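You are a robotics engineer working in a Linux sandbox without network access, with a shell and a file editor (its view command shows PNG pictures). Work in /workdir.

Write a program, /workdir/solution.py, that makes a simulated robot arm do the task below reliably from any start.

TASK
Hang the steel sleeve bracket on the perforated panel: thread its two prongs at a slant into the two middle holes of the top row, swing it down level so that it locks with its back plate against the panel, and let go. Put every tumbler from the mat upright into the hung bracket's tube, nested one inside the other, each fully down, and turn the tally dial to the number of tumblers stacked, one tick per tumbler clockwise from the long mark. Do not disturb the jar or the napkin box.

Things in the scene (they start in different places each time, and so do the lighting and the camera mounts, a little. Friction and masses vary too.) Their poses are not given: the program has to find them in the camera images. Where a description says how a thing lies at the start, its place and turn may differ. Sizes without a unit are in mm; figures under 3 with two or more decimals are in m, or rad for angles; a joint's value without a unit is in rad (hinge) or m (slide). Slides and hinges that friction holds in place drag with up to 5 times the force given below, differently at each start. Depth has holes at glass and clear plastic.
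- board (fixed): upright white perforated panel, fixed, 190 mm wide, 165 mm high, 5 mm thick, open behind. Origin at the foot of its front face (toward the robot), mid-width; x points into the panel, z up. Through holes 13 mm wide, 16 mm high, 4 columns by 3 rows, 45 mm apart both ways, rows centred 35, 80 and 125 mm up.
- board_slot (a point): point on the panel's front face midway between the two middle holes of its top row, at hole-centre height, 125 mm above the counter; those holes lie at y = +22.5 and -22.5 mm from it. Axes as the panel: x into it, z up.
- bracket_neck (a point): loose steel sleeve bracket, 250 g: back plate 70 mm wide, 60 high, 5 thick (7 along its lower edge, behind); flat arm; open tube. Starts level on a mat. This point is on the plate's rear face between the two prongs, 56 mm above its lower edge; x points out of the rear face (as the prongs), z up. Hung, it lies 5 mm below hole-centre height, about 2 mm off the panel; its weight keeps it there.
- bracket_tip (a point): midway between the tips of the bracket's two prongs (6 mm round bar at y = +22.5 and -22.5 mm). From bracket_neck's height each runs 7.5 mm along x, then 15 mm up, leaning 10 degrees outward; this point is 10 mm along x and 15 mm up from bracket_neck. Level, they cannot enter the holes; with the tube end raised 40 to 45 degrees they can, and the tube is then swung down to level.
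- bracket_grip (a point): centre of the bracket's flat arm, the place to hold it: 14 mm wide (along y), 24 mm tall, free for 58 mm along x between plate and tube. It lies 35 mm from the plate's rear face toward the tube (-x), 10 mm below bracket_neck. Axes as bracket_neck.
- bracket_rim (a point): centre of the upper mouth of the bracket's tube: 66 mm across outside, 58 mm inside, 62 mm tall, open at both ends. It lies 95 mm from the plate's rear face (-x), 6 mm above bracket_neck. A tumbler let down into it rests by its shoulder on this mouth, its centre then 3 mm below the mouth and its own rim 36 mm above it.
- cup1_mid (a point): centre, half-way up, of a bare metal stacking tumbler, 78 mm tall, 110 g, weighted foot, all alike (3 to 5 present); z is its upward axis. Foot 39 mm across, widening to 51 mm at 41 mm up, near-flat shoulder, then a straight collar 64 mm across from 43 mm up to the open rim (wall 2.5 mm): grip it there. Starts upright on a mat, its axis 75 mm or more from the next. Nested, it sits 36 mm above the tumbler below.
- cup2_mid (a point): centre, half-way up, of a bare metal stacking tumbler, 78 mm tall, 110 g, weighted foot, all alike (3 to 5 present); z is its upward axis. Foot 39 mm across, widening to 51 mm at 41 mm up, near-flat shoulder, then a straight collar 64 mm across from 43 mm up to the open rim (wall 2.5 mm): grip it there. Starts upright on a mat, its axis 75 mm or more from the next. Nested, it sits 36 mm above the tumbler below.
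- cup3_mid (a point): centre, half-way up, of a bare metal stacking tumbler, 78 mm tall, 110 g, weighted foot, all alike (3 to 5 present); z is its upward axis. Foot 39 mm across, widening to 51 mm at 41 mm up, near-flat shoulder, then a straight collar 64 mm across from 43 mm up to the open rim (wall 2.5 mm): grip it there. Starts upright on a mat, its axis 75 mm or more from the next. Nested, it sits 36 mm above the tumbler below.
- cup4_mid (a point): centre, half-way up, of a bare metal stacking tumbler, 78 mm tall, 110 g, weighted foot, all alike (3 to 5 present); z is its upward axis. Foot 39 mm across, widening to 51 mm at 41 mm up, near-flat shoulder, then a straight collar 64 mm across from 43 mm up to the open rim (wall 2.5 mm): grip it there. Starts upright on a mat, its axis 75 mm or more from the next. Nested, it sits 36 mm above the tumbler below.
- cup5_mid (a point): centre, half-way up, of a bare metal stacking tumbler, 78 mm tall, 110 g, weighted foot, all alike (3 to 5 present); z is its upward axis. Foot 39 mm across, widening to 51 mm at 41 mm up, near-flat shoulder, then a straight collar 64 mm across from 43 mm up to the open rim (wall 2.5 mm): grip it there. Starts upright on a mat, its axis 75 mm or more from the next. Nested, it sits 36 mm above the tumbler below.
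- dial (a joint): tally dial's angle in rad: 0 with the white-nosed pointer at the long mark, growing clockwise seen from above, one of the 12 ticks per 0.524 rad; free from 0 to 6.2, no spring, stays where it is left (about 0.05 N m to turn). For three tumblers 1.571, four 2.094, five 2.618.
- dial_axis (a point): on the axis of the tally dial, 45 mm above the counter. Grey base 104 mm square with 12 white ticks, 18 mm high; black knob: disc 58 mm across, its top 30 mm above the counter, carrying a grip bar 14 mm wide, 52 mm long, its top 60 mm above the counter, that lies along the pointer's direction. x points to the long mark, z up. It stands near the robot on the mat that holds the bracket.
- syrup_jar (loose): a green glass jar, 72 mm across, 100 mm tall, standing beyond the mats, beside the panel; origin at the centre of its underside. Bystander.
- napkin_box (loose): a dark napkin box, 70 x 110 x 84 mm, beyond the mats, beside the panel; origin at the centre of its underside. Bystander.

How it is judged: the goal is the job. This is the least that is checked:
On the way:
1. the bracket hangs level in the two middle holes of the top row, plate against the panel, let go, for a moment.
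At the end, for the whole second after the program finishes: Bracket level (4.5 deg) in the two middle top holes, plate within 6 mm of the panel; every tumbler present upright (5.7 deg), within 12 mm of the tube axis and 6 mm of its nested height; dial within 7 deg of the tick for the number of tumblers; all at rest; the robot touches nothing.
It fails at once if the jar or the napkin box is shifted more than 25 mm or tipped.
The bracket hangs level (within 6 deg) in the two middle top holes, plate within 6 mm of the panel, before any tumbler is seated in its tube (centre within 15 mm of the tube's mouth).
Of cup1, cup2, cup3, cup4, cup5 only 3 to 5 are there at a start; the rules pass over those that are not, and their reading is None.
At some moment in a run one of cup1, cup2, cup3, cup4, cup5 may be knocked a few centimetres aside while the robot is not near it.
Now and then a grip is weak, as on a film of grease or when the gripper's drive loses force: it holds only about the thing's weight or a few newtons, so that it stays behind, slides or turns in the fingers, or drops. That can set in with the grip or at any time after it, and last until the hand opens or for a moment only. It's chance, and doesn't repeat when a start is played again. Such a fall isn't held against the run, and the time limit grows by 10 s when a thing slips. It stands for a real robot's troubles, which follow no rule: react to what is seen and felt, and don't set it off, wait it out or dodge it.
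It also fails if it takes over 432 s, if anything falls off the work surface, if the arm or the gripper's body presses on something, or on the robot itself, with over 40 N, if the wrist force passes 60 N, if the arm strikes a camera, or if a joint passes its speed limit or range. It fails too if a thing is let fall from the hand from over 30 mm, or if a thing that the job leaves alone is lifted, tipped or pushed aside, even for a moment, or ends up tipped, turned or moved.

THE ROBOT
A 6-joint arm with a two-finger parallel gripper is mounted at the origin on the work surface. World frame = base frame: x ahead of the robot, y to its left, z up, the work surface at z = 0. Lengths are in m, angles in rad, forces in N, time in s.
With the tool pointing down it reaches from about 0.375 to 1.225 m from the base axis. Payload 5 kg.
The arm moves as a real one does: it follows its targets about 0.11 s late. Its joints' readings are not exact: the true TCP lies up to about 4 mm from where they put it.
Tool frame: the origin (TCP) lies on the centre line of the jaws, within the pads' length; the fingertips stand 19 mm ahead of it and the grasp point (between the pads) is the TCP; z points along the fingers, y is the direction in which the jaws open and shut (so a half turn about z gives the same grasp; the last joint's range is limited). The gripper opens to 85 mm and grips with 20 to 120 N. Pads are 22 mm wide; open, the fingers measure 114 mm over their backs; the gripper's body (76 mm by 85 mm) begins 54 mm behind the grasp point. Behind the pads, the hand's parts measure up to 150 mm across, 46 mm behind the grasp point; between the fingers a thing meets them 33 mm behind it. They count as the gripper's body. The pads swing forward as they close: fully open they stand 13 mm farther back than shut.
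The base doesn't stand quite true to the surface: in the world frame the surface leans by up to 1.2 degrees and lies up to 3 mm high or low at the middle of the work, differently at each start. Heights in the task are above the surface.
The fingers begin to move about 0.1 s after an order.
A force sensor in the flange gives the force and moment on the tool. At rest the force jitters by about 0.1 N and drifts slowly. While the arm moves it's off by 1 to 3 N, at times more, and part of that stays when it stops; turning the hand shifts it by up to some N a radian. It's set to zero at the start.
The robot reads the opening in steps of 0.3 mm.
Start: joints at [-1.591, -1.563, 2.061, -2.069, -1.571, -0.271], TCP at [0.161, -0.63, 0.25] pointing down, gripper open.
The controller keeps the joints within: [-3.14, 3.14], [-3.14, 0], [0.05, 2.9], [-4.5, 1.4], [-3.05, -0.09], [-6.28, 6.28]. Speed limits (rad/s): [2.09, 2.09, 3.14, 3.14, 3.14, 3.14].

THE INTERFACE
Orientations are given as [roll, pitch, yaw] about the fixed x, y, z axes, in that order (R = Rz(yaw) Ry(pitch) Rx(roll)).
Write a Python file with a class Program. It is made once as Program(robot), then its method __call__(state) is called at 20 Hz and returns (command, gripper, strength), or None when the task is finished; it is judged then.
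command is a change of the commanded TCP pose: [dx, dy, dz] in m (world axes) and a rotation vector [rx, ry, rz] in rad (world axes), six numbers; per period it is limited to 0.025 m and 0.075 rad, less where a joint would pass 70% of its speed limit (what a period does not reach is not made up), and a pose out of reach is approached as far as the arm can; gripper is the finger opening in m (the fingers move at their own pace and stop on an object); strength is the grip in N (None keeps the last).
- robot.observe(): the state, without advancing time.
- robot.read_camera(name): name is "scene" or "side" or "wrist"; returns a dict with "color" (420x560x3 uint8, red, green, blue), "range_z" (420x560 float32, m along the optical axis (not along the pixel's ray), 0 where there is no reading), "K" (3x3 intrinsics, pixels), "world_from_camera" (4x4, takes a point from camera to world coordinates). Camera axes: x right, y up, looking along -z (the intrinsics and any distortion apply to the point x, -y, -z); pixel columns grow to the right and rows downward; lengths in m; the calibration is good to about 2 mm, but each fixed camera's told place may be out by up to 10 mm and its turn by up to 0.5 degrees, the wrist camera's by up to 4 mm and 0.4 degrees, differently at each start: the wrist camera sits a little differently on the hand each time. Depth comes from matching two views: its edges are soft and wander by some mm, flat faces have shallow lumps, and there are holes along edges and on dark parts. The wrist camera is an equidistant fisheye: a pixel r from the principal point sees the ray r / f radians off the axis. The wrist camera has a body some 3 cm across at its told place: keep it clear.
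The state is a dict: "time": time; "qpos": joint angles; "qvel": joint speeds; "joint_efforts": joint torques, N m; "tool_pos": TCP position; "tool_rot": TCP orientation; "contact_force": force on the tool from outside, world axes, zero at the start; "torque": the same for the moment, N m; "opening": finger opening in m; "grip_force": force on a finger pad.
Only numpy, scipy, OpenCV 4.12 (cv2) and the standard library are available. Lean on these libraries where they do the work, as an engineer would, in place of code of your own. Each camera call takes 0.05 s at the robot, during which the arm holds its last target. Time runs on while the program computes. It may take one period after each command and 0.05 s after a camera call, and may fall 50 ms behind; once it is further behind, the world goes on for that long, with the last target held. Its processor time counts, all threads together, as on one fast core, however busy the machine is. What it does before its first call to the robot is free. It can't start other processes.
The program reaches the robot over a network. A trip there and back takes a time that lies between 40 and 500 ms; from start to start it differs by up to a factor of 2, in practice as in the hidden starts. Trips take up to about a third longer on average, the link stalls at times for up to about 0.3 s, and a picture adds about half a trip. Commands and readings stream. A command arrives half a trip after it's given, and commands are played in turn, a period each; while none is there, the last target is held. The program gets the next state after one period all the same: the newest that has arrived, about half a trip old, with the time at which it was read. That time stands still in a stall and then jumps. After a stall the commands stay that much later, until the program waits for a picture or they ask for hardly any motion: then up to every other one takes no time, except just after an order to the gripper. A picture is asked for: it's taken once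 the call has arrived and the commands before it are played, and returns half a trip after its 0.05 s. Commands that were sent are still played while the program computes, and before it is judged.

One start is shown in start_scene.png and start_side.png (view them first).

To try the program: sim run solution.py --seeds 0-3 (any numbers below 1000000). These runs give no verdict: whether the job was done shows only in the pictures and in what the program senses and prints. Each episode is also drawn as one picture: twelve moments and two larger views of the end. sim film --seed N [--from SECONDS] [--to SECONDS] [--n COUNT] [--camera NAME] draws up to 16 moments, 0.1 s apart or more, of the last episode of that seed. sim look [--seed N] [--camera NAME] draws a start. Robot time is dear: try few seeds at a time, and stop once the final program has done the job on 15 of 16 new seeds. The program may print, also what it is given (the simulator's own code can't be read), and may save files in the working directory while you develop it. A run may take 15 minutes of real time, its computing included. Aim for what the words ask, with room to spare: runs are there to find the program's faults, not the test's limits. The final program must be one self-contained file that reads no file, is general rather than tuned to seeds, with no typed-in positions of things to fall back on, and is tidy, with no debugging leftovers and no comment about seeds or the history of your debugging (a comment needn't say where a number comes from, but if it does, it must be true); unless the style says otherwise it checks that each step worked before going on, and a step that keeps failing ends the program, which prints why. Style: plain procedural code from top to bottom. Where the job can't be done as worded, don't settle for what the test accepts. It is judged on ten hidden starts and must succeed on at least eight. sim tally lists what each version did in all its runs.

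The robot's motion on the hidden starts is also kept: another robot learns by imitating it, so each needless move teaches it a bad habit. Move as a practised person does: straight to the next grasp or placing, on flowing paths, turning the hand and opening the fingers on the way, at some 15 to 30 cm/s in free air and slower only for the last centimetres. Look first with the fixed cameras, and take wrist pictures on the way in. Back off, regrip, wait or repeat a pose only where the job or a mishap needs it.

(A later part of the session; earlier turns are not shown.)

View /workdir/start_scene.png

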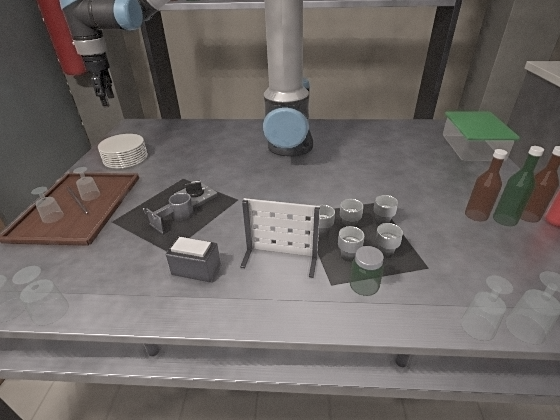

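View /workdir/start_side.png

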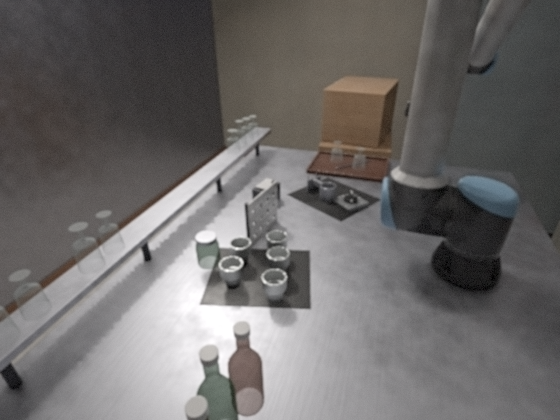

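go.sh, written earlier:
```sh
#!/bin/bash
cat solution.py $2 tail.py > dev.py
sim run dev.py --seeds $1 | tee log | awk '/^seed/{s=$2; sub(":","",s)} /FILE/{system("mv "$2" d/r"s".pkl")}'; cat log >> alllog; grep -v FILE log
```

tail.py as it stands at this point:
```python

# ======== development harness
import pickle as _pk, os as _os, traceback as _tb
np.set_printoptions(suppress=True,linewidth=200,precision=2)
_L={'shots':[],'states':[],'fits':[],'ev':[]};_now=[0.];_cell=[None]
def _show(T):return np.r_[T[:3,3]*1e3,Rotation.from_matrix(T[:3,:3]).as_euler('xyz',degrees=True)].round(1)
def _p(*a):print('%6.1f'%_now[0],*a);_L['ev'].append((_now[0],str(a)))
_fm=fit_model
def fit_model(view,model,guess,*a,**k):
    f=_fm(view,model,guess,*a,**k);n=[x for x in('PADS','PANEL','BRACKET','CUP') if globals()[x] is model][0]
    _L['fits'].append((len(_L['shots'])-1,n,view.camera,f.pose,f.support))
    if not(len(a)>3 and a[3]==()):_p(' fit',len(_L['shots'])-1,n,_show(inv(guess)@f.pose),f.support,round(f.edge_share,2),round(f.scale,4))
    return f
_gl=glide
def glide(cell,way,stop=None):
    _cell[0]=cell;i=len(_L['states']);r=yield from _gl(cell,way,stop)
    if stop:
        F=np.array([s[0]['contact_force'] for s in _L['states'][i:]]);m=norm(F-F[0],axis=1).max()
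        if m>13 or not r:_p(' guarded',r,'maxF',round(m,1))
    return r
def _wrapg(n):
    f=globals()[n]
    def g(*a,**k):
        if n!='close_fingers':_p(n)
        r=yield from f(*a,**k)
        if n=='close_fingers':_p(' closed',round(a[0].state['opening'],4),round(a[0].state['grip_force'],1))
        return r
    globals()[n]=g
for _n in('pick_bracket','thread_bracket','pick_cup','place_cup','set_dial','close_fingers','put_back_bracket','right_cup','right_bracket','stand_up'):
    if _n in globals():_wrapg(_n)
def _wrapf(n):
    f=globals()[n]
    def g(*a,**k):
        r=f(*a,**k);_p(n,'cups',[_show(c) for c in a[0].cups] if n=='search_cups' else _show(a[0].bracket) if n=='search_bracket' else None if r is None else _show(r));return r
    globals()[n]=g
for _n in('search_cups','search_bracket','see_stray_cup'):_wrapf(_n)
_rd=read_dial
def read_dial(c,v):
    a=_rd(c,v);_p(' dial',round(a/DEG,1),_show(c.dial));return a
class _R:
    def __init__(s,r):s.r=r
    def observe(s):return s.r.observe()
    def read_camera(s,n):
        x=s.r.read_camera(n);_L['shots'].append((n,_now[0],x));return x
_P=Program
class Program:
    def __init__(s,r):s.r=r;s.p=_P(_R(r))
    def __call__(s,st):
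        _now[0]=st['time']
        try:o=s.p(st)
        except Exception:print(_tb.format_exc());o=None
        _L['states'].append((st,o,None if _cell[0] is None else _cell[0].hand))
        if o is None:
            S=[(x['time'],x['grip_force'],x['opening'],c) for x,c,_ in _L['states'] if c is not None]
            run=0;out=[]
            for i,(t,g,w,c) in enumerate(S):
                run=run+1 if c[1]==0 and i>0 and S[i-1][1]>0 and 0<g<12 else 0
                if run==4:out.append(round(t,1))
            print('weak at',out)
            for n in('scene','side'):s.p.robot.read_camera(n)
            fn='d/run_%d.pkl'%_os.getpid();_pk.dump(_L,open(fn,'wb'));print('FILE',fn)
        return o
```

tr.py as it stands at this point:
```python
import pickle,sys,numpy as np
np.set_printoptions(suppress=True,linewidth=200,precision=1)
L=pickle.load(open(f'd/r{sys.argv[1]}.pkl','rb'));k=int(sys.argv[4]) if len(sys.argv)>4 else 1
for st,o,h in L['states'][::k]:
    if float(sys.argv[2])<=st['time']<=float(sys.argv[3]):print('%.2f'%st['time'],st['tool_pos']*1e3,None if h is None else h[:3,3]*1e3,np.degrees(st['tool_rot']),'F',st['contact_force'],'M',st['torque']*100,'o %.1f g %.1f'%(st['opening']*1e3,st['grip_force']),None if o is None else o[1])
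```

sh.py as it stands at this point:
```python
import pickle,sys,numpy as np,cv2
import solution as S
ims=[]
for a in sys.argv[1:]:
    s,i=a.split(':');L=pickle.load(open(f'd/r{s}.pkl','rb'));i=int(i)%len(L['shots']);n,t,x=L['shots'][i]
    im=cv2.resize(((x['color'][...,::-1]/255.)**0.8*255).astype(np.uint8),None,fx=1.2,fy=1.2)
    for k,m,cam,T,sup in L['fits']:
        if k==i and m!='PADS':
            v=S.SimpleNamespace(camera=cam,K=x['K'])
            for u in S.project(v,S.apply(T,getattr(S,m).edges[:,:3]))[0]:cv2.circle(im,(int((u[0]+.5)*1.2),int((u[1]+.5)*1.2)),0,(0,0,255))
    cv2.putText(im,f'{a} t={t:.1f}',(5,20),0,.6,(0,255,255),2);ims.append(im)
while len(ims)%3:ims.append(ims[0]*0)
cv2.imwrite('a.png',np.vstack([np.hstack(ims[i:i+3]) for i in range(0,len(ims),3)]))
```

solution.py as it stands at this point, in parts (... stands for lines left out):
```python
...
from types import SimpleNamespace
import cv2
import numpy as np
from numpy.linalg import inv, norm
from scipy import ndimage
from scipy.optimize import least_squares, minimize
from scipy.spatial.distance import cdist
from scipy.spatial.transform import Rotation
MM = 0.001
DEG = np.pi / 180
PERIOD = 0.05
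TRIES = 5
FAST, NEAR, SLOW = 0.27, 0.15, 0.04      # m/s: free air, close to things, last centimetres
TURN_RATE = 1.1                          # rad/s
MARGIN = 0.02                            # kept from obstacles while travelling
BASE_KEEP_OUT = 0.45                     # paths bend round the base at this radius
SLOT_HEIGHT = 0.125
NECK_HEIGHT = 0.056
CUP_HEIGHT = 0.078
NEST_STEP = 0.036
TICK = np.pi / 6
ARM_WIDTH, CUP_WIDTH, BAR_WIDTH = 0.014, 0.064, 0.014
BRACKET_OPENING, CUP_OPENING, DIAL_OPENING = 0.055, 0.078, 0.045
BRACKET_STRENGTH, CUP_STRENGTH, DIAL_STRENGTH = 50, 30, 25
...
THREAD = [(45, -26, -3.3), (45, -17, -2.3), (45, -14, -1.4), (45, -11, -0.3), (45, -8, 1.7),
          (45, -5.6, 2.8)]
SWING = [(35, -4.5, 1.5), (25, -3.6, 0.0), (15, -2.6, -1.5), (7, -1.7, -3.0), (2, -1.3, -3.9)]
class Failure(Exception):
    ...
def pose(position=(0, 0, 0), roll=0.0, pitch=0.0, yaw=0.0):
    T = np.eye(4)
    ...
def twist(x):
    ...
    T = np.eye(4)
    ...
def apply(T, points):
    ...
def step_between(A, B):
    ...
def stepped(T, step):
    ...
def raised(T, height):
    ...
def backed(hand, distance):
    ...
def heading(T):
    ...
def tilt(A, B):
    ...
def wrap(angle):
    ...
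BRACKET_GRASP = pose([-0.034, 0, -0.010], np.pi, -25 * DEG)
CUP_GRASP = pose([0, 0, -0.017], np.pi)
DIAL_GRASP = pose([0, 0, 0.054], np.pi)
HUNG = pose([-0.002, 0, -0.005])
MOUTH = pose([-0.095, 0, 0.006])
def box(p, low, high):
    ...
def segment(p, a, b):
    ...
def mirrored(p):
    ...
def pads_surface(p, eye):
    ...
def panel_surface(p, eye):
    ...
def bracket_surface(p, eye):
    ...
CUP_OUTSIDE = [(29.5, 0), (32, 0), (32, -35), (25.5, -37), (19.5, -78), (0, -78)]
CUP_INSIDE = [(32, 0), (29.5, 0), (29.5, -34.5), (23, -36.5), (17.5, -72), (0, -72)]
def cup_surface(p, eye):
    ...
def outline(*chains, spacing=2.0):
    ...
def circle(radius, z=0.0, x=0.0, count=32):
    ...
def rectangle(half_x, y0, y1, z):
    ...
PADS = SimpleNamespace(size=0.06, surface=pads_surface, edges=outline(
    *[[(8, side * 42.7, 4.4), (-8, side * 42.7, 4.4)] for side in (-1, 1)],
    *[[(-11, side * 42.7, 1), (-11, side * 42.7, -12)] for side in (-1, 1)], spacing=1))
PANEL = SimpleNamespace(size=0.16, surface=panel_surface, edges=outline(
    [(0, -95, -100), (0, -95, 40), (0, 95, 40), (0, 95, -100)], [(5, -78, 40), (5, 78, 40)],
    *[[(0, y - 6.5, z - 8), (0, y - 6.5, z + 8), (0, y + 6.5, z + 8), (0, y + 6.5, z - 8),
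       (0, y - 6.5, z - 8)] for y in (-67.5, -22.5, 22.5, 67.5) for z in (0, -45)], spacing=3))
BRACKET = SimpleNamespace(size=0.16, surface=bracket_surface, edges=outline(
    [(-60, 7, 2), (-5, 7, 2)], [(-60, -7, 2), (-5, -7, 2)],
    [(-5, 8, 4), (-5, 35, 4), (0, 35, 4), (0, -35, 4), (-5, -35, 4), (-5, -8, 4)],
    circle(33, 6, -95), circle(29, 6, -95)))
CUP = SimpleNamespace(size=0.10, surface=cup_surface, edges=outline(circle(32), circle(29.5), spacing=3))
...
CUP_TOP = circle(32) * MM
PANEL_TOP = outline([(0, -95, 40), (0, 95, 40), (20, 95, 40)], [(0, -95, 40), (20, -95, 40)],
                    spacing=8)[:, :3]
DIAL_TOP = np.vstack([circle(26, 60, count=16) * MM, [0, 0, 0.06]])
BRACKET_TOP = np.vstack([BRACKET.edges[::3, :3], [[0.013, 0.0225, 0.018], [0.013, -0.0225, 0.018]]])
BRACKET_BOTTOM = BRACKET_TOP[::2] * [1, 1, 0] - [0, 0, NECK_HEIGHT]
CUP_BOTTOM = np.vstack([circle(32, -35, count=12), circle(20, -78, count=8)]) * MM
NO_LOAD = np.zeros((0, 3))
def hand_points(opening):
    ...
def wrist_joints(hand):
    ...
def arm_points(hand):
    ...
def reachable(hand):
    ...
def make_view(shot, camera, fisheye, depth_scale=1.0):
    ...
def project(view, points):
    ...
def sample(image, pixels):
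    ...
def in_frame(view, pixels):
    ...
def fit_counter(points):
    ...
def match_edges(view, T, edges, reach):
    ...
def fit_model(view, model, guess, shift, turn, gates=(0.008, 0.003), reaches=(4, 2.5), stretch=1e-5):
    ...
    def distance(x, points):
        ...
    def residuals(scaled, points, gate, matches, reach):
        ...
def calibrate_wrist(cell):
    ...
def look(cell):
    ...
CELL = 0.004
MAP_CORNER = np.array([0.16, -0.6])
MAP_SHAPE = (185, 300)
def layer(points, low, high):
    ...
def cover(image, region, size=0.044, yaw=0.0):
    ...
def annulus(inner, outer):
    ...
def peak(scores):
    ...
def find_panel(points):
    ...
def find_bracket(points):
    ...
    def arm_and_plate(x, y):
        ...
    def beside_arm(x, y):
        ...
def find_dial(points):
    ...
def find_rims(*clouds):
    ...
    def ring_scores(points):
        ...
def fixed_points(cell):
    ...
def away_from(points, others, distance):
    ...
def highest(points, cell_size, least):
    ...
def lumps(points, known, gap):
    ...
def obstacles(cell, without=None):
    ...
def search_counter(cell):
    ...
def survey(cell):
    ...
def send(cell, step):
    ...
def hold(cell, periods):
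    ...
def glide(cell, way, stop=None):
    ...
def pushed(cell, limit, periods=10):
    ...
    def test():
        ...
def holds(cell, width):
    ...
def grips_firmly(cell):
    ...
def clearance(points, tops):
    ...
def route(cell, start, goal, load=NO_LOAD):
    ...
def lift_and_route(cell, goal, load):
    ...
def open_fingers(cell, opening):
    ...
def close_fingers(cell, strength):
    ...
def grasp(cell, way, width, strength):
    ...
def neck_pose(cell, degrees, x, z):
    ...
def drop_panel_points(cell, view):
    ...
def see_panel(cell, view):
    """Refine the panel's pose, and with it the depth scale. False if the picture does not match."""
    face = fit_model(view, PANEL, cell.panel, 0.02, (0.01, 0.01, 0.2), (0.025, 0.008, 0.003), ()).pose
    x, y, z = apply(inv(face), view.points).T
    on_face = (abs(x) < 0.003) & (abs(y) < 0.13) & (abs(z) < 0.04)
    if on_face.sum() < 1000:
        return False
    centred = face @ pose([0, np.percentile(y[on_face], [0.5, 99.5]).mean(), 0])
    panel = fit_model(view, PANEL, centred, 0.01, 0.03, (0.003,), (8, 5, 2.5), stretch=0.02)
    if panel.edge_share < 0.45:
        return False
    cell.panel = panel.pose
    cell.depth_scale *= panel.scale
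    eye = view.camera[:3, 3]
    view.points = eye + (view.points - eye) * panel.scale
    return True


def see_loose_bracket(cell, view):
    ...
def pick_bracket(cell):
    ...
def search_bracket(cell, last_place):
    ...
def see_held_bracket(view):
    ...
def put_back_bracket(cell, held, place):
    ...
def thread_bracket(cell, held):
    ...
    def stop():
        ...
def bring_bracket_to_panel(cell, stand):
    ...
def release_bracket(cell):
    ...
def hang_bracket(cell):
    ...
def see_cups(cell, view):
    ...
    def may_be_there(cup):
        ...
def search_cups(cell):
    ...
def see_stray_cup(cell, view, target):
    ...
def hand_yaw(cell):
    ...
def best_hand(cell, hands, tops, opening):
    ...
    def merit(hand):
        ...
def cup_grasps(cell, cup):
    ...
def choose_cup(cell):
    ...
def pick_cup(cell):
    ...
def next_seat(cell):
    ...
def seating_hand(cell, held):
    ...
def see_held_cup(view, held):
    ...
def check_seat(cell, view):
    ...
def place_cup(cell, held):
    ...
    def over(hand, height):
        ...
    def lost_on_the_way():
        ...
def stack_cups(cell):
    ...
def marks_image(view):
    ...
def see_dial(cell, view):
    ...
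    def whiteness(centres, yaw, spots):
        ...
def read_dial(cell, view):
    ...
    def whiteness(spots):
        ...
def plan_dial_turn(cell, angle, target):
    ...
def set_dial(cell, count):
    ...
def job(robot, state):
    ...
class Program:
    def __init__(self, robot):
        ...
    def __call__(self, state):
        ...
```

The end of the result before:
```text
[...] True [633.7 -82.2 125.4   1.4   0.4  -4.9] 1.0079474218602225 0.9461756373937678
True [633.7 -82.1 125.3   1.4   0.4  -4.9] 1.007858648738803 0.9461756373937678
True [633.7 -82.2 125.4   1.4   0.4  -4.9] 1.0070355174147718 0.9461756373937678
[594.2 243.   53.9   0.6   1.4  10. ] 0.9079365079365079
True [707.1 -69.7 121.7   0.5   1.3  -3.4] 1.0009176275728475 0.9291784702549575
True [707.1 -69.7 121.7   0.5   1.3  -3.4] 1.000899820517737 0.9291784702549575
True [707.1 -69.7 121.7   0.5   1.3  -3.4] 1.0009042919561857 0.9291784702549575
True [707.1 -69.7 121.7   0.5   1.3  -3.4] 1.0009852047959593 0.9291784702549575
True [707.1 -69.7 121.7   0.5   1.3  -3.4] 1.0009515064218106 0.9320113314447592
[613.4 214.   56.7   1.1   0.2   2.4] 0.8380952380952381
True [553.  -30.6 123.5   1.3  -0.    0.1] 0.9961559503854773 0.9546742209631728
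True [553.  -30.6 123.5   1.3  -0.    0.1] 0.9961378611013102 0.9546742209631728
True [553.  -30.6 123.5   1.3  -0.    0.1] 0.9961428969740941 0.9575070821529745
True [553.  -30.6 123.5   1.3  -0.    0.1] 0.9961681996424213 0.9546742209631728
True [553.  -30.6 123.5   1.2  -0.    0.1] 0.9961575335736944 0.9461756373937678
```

```bash
cd /workdir; sed -i 's/panel.edge_share < 0.45/panel.edge_share < 0.6/' solution.py
python3 - <<'E'
t=open('tail.py').read()
t=t.replace("_L['shots'].append((n,_now[0],x));return x","_L['shots'].append((n,_now[0],x));_flush();return x")
t=t.replace("class _R:","""_fn='d/run_%d.pkl'%_os.getpid();_f=open(_fn,'wb');print('FILE',_fn);_done={k:0 for k in _L}
def _flush():
    _pk.dump({k:v[_done[k]:] for k,v in _L.items()},_f);_f.flush()
    for k in _L:_done[k]=len(_L[k])
class _R:""")
t=t.replace("            fn='d/run_%d.pkl'%_os.getpid();_pk.dump(_L,open(fn,'wb'));print('FILE',fn)\n","")
t=t.replace("_fn='d/run_%d.pkl'%_os.getpid();_f=open(_fn,'wb');print('FILE',_fn);","_fn='d/run_%d.pkl'%_os.getpid();_f=open(_fn,'wb');").replace("s.r=r;s.p=_P(_R(r))","s.r=r;s.p=_P(_R(r));print('FILE',_fn)")
t=t.replace("""            S=[(x['time']""","""            S=[(x['time']""")
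open('tail.py','w').write(t)
open('ld.py','w').write('''import pickle
def load(s):
    f=open(f'd/r{s}.pkl','rb');L={}
    while 1:
        try:x=pickle.load(f)
        except EOFError:return L
        for k,v in x.items():L.setdefault(k,[]).extend(v)
''')
for f,a in(('tr.py',"pickle.load(open(f'd/r{sys.argv[1]}.pkl','rb'))"),('sh.py',"pickle.load(open(f'd/r{s}.pkl','rb'))")):
    x=open(f).read();open(f,'w').write('from ld import load\n'+x.replace(a,'load(sys.argv[1])' if f=='tr.py' else 'load(s)'))
E
./go.sh 3-8; df -h . | tail -1
```

```text
seed 3: ran (86.14 s, 2.5 s of it while the program computed)
  peaks (forces smoothed over 0.04 s; joint_speed as a share of its limit): {'wrist_N': 16.27, 'joint_speed': 0.46}
  printed:
       0.0  fit 2 PADS [ 0.8 -0.1 -1.4  0.   0.  -0. ] 1884 1.0 0.9996
       0.0 pick_bracket
       6.7  fit 3 BRACKET [ 1.7  3.3 -0.8 -0.  -0.   2.2] 2884 0.91 1.0
      10.2  closed 0.0133 50.8
      11.4  guarded False maxF 4.7
      11.8 search_bracket cups [605.6 196.   55.8  -0.   -1.2  -0. ]
      11.8 pick_bracket
      14.8  fit 6 BRACKET [ 1.2  2.1 -0.7 -0.  -0.   0.5] 2908 0.89 1.0
      18.5  closed 0.0133 50.8
      20.1  fit 7 PANEL [ 0.4  0.4 -0.5  0.7  0.2 -0.1] 29777 0.92 1.0037
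      20.1  fit 7 BRACKET [ 1.6 -0.5  0.  -0.   0.   0.1] 4090 0.19 1.0
      21.0 thread_bracket
      26.3  fit 8 BRACKET [-0.8  1.8  0.1  0.  -0.2  0.1] 3978 0.71 1.0
      26.3 pick_cup
      31.8  closed 0.0642 31.7
      31.8 place_cup
      33.6  fit 10 CUP [ 0.4  0.  -0.4  0.1  0.4  0. ] 14658 0.48 1.0
      37.0  fit 11 CUP [-0.2  0.6  0.2  0.2  0.4  0. ] 7505 0.75 1.0
      37.0 pick_cup
      39.6  fit 12 CUP [ 5.6  5.   0.9  4.8 -5.8 -0.2] 316 0.12 1.0
      39.6 see_stray_cup cups None
      42.7  closed 0.0626 33.3
      42.7 place_cup
      44.5  fit 13 CUP [ 0.1 -0.1 -1.2  0.2  0.4  0. ] 14626 0.43 1.0
      47.9  fit 14 CUP [-0.5  0.6 -0.5  0.3  0.1  0. ] 7292 0.86 1.0
      47.9 pick_cup
      53.4  closed 0.0628 32.6
      53.4 place_cup
      55.6  fit 16 CUP [ 0.6  0.3 -0.6 -0.2  0.4 -0. ] 14632 0.45 1.0
      59.0  fit 17 CUP [-0.9  0.9 -0.4  0.  -0.1 -0. ] 7395 0.83 1.0
      59.0 pick_cup
      65.0  closed 0.0626 33.3
      65.0 place_cup
      67.5  fit 19 CUP [ 0.2  0.  -0.4 -0.   0.6 -0. ] 14560 0.41 1.0
      71.0  fit 20 CUP [-1.   0.8 -0.3 -0.1 -0.4  0. ] 7417 0.85 1.0
      71.0 search_cups cups []
      71.0 set_dial
      75.4  dial 207.0 [425.  267.1  -4.3   0.8  -0.3 -21.6]
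      79.2  closed 0.0136 30.6
      81.1  guarded True maxF 18.3
      82.3  dial 119.5 [425.  267.1  -4.3   0.8  -0.3 -21.6]
    Done: bracket hung, 4 tumblers stacked, dial set.
    weak at [10.6]
seed 4: ran (67.6 s, 1.6 s of it while the program computed)
  peaks (forces smoothed over 0.04 s; joint_speed as a share of its limit): {'wrist_N': 36.53, 'joint_speed': 0.5}
  printed:
       0.0  fit 2 PADS [ 1.2 -0.1  3.4 -0.   0.  -0. ] 1807 0.97 0.9992
       0.0 pick_bracket
       5.8  fit 3 BRACKET [ 1.2  5.1 -1.  -0.  -0.   4.2] 3076 0.91 1.0
       9.7  closed 0.0133 49.4
      11.3  fit 4 PANEL [ 0.3  0.8 -0.5  0.2 -0.1 -0.1] 29868 0.9 1.004
      11.3  fit 4 BRACKET [ 0.1  0.3 -0.8 -0.  -0.5  0.1] 3716 0.21 1.0
      12.3 thread_bracket
      17.5  fit 5 BRACKET [-1.  -0.2  0.  -0.1 -0.3 -0.6] 3574 0.7 1.0
      17.5 pick_cup
      22.7  closed 0.0639 31.9
      22.7 place_cup
      24.3  fit 7 CUP [ 1.  -0.5 -0.6  0.3  0.1  0. ] 13458 0.32 1.0
      27.8  fit 8 CUP [-0.2  0.   0.7  0.5  0.3  0. ] 7217 0.86 1.0
      27.8 pick_cup
      33.5  closed 0.0642 32.0
      33.5 place_cup
      35.4  fit 10 CUP [ 1.1 -0.2 -0.5 -0.2  0.2 -0. ] 13358 0.38 1.0
      39.0  fit 11 CUP [-0.7  0.3 -0.6  0.4  0.1  0. ] 7134 0.93 1.0
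      39.0 pick_cup
      44.6  closed 0.062 32.9
      44.6 place_cup
      46.7  fit 13 CUP [ 1.2 -0.4 -0.2  0.1  0.5  0. ] 13370 0.29 1.0
      50.3  fit 14 CUP [-0.6  0.4 -0.4  0.3  0.3  0. ] 7032 0.91 1.0
      50.3 search_cups cups []
      50.3 set_dial
      54.6  dial 283.0 [ 386.4 -171.8    6.     0.6    0.6    9.1]
      58.6  closed 0.0133 31.0
      62.0  guarded True maxF 27.4
      63.3  dial 90.5 [ 386.4 -171.8    6.     0.6    0.6    9.1]
    Done: bracket hung, 3 tumblers stacked, dial set.
    weak at []
seed 5: ran (70.75 s, 1.71 s of it while the program computed)
  peaks (forces smoothed over 0.04 s; joint_speed as a share of its limit): {'wrist_N': 16.11, 'joint_speed': 0.46}
  printed:
       0.0  fit 2 PADS [ 3.3  0.7  2.  -0.   0.   0. ] 1764 0.95 0.9969
       0.0 pick_bracket
       6.2  fit 3 BRACKET [ 0.3  3.5 -0.1 -0.  -0.   2. ] 2901 0.95 1.0
       9.6  closed 0.0133 50.7
      11.0  fit 4 PANEL [-0.6  0.6  0.3  0.3  0.  -0. ] 29040 0.94 0.9931
      11.0  fit 4 BRACKET [ 0.7 -0.5  1.7 -0.   0.   0. ] 4315 0.26 1.0
      11.9 thread_bracket
      17.1  fit 5 BRACKET [-0.6  0.5  0.5 -0.5 -0.3 -0.5] 3681 0.55 1.0
      17.1 pick_cup
      22.2  closed 0.0631 33.2
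      22.2 place_cup
      23.3  guarded False maxF 6.6
      23.6 search_cups cups [array([ 512.3, -427.6,   70.5,    1.4,    0.3,    0. ]), array([ 496.1, -261.3,   73.9,    0.9,    0.1,    0. ]), array([ 617. , -281.7,   73.4,    1. ,    0.1,    0. ])]
      23.6 pick_cup
      29.2  closed 0.062 34.0
      29.2 place_cup
      31.0  fit 10 CUP [ 0.3 -0.3 -0.7  0.1 -0.1 -0. ] 13612 0.41 1.0
      34.4  fit 11 CUP [-0.2  0.1  0.6  0.2  0.2  0. ] 7373 0.84 1.0
      34.4 pick_cup
      39.3  closed 0.0631 31.9
      39.3 place_cup
      41.3  fit 13 CUP [ 0.4 -0.2 -1.1 -0.   0.3 -0. ] 13518 0.42 1.0
      44.6  fit 14 CUP [-0.4  0.1 -0.6  0.1 -0.  -0. ] 7028 0.82 1.0
      44.6 pick_cup
      50.2  closed 0.0642 32.7
      50.2 place_cup
      52.7  fit 16 CUP [ 0.3 -0.  -1.  -0.1  0.4 -0. ] 13610 0.38 1.0
      56.0  fit 17 CUP [-1.2  0.4 -0.5 -0.2 -0.5  0. ] 7303 0.81 1.0
      56.0 search_cups cups []
      56.0 set_dial
      60.1  dial 205.5 [412.7 211.8   3.9   0.7   1.  -41.1]
      63.5  closed 0.0136 30.3
      65.7  guarded True maxF 14.8
      67.0  dial 90.5 [412.7 211.8   3.9   0.7   1.  -41.1]
    Done: bracket hung, 3 tumblers stacked, dial set.
    weak at [22.6]
seed 6: ran (64.37 s, 1.77 s of it while the program computed)
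  peaks (forces smoothed over 0.04 s; joint_speed as a share of its limit): {'wrist_N': 13.39, 'joint_speed': 0.42}
  printed:
       0.0  fit 2 PADS [ 0.3  1.  -2.5 -0.   0.  -0. ] 1576 1.0 0.9974
       0.0 pick_bracket
       6.5  fit 3 BRACKET [-1.  -4.5 -0.4  0.  -0.1 -5. ] 2807 0.95 1.0
       9.7  closed 0.0133 50.5
      11.7  fit 4 PANEL [-0.4  0.3  0.3  0.5  0.2 -0. ] 29887 0.92 0.9962
      11.7  fit 4 BRACKET [ 0.7 -0.2  1.2 -0.  -0.2  0.1] 4328 0.27 1.0
      12.7 thread_bracket
      17.9  fit 5 BRACKET [-0.5  1.4  0.4 -1.  -0.4  0. ] 3980 0.67 1.0
      17.9 pick_cup
      22.6  closed 0.062 33.6
      22.6 place_cup
      24.2  fit 7 CUP [ 0.7 -0.6 -0.8  0.3 -0.2 -0. ] 15134 0.38 1.0
      27.5  fit 8 CUP [-0.6 -0.5  0.5  0.9 -0.5 -0. ] 7571 0.79 1.0
      27.5 pick_cup
      32.6  closed 0.0636 32.5
      32.6 place_cup
      34.6  fit 10 CUP [ 0.3 -0.4 -0.8  0.1 -0.2 -0. ] 15112 0.41 1.0
      37.9  fit 11 CUP [-0.8 -0.5 -0.3  1.  -0.  -0. ] 7426 0.73 1.0
      37.9 pick_cup
      43.1  closed 0.0642 32.9
      43.1 place_cup
      45.3  fit 13 CUP [ 0.2 -0.4 -1.   0.2 -0.4 -0. ] 15160 0.44 1.0
      48.6  fit 14 CUP [-0.9 -0.7 -0.4  1.3 -0.6 -0. ] 7372 0.73 1.0
      48.6 search_cups cups []
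      48.6 set_dial
      52.3  dial 276.0 [418.4 195.4   6.2   0.5   1.2  -5.1]
      56.2  closed 0.0133 31.8
      59.7  guarded True maxF 18.5
      60.9  dial 91.5 [418.4 195.4   6.2   0.5   1.2  -5.1]
    Done: bracket hung, 3 tumblers stacked, dial set.
    weak at []
seed 7: ran (67.52 s, 2.04 s of it while the program computed)
  peaks (forces smoothed over 0.04 s; joint_speed as a share of its limit): {'wrist_N': 19.78, 'joint_speed': 0.44}
  printed:
       0.0  fit 2 PADS [ 0.3 -1.4 -0.4 -0.   0.  -0. ] 1718 1.0 0.9973
       0.0 pick_bracket
       6.6  fit 3 BRACKET [ 1.2 -0.3 -0.3 -0.  -0.1 -1.5] 2612 0.94 1.0
       9.6  closed 0.0133 50.8
      10.7  guarded False maxF 4.1
      10.9 search_bracket cups [545.2 371.5  67.5   0.9  -0.5  10. ]
      10.9 pick_bracket
      13.3  fit 6 BRACKET [ 1.6 -1.1 -0.3 -0.  -0.1 -2.1] 2768 0.94 1.0
      16.3  closed 0.0133 50.8
      18.2  fit 7 PANEL [-0.2 -0.2  0.3  0.1  0.1  0. ] 28776 0.92 0.9975
      18.2  fit 7 BRACKET [ 1.2 -0.5  1.5  0.   0.1 -0. ] 4315 0.22 1.0
      19.0 thread_bracket
      24.2  fit 8 BRACKET [-1.   1.4 -0.3 -0.  -0.   0.1] 4076 0.74 1.0
      24.2 pick_cup
      28.9  closed 0.0636 31.7
      28.9 place_cup
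      30.9  fit 10 CUP [ 1.1  0.  -0.4 -0.1  0.2 -0. ] 14600 0.45 1.0
      33.9  fit 11 CUP [-0.7  0.2  0.2  0.   0.2  0. ] 7599 0.83 1.0
      33.9 pick_cup
      38.7  closed 0.0623 33.8
      38.7 place_cup
      41.0  fit 13 CUP [ 1.1 -0.2 -0.3  0.2  0.4  0. ] 14422 0.43 1.0
      44.1  fit 14 CUP [-0.6  0.3 -0.6  0.1 -0.1 -0. ] 7328 0.88 1.0
      44.1 pick_cup
      49.3  closed 0.062 33.4
      49.3 place_cup
      51.7  fit 16 CUP [ 1.1 -0.1 -0.5  0.   0.3  0. ] 14400 0.48 1.0
      54.8  fit 17 CUP [-0.9  0.3 -0.5 -0.2 -0.1  0. ] 7347 0.87 1.0
      54.8 search_cups cups []
      54.8 set_dial
      58.1  dial 221.5 [376.6 279.7   3.9   1.1  -0.1   9.5]
      60.8  closed 0.0136 30.5
      63.4  guarded True maxF 22.0
      64.6  dial 90.0 [376.6 279.7   3.9   1.1  -0.1   9.5]
    Done: bracket hung, 3 tumblers stacked, dial set.
    weak at [9.9]
seed 8: ran (93.03 s, 2.23 s of it while the program computed)
  peaks (forces smoothed over 0.04 s; joint_speed as a share of its limit): {'wrist_N': 21.9, 'joint_speed': 0.43}
  printed:
       0.0  fit 2 PADS [-0.4 -1.6 -0.1 -0.   0.   0. ] 1731 1.0 0.9981
       0.0 pick_bracket
       7.4  fit 3 BRACKET [ 1.1  4.5 -0.4 -0.  -0.1  2.3] 3192 0.92 1.0
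      11.2  closed 0.0133 51.0
      12.7  fit 4 PANEL [-0.2  0.6 -0.   0.4  0.1 -0.1] 30965 0.93 0.9981
      12.7  fit 4 BRACKET [ 1.1 -0.1  0.8 -0.  -0.1  0.1] 4045 0.3 1.0
      13.8 thread_bracket
      19.0  fit 5 BRACKET [-0.7  1.1  0.4 -0.5 -0.3  0.5] 3900 0.53 1.0
      19.0 pick_cup
      24.7  closed 0.062 32.8
      24.7 place_cup
      26.5  fit 7 CUP [-0.  -0.1 -0.9  0.1 -0.2 -0. ] 14200 0.45 1.0
      30.0  fit 8 CUP [-0.5 -0.4  0.6  0.7  0.   0. ] 7485 0.66 1.0
      30.0 pick_cup
      35.8  closed 0.062 33.3
      35.8 place_cup
      37.9  fit 10 CUP [-0.3 -0.4 -0.8  0.1 -0.4 -0. ] 14098 0.44 1.0
      41.5  fit 11 CUP [-0.7 -0.4 -0.4  1.  -0.2 -0. ] 7288 0.74 1.0
      41.5 pick_cup
      47.4  closed 0.0642 31.5
      47.4 place_cup
      49.4  fit 13 CUP [-0.3 -0.5 -0.6  0.  -0.3 -0. ] 14160 0.41 1.0
      53.0  fit 14 CUP [-0.7 -0.4 -0.3  1.1 -0.  -0. ] 7328 0.73 1.0
      53.0 pick_cup
      58.9  closed 0.062 33.4
      58.9 place_cup
      61.3  fit 16 CUP [-0.3 -0.5 -0.4  0.1 -0.4 -0. ] 14186 0.42 1.0
      64.9  fit 17 CUP [-0.8 -0.5 -0.3  0.9 -0.3 -0. ] 7344 0.77 1.0
      64.9 pick_cup
      71.0  closed 0.0631 32.1
      71.0 place_cup
      73.6  fit 19 CUP [-0.3 -0.5 -0.6  0.  -0.3 -0. ] 13992 0.44 1.0
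      77.0  fit 20 CUP [-1.  -0.7 -0.4  1.  -0.4 -0. ] 7188 0.77 1.0
      77.0 search_cups cups []
      77.0 set_dial
      81.3  dial 303.5 [392.4 244.8   1.6  -0.1   0.6  -4.3]
      84.5  closed 0.0133 30.3
      87.4  guarded True maxF 21.6
      88.6  dial 150.5 [392.4 244.8   1.6  -0.1   0.6  -4.3]
    Done: bracket hung, 5 tumblers stacked, dial set.
    weak at []
seed 3 drawn, picture: /workdir/pics/film_31_3.png
seed 4 drawn, picture: /workdir/pics/film_31_4.png
seed 5 drawn, picture: /workdir/pics/film_31_5.png
seed 6 drawn, picture: /workdir/pics/film_31_6.png
seed 7 drawn, picture: /workdir/pics/film_31_7.png
seed 8 drawn, picture: /workdir/pics/film_31_8.png
6 run
/dev/vda        252G  2.8G   79G   4% /
```

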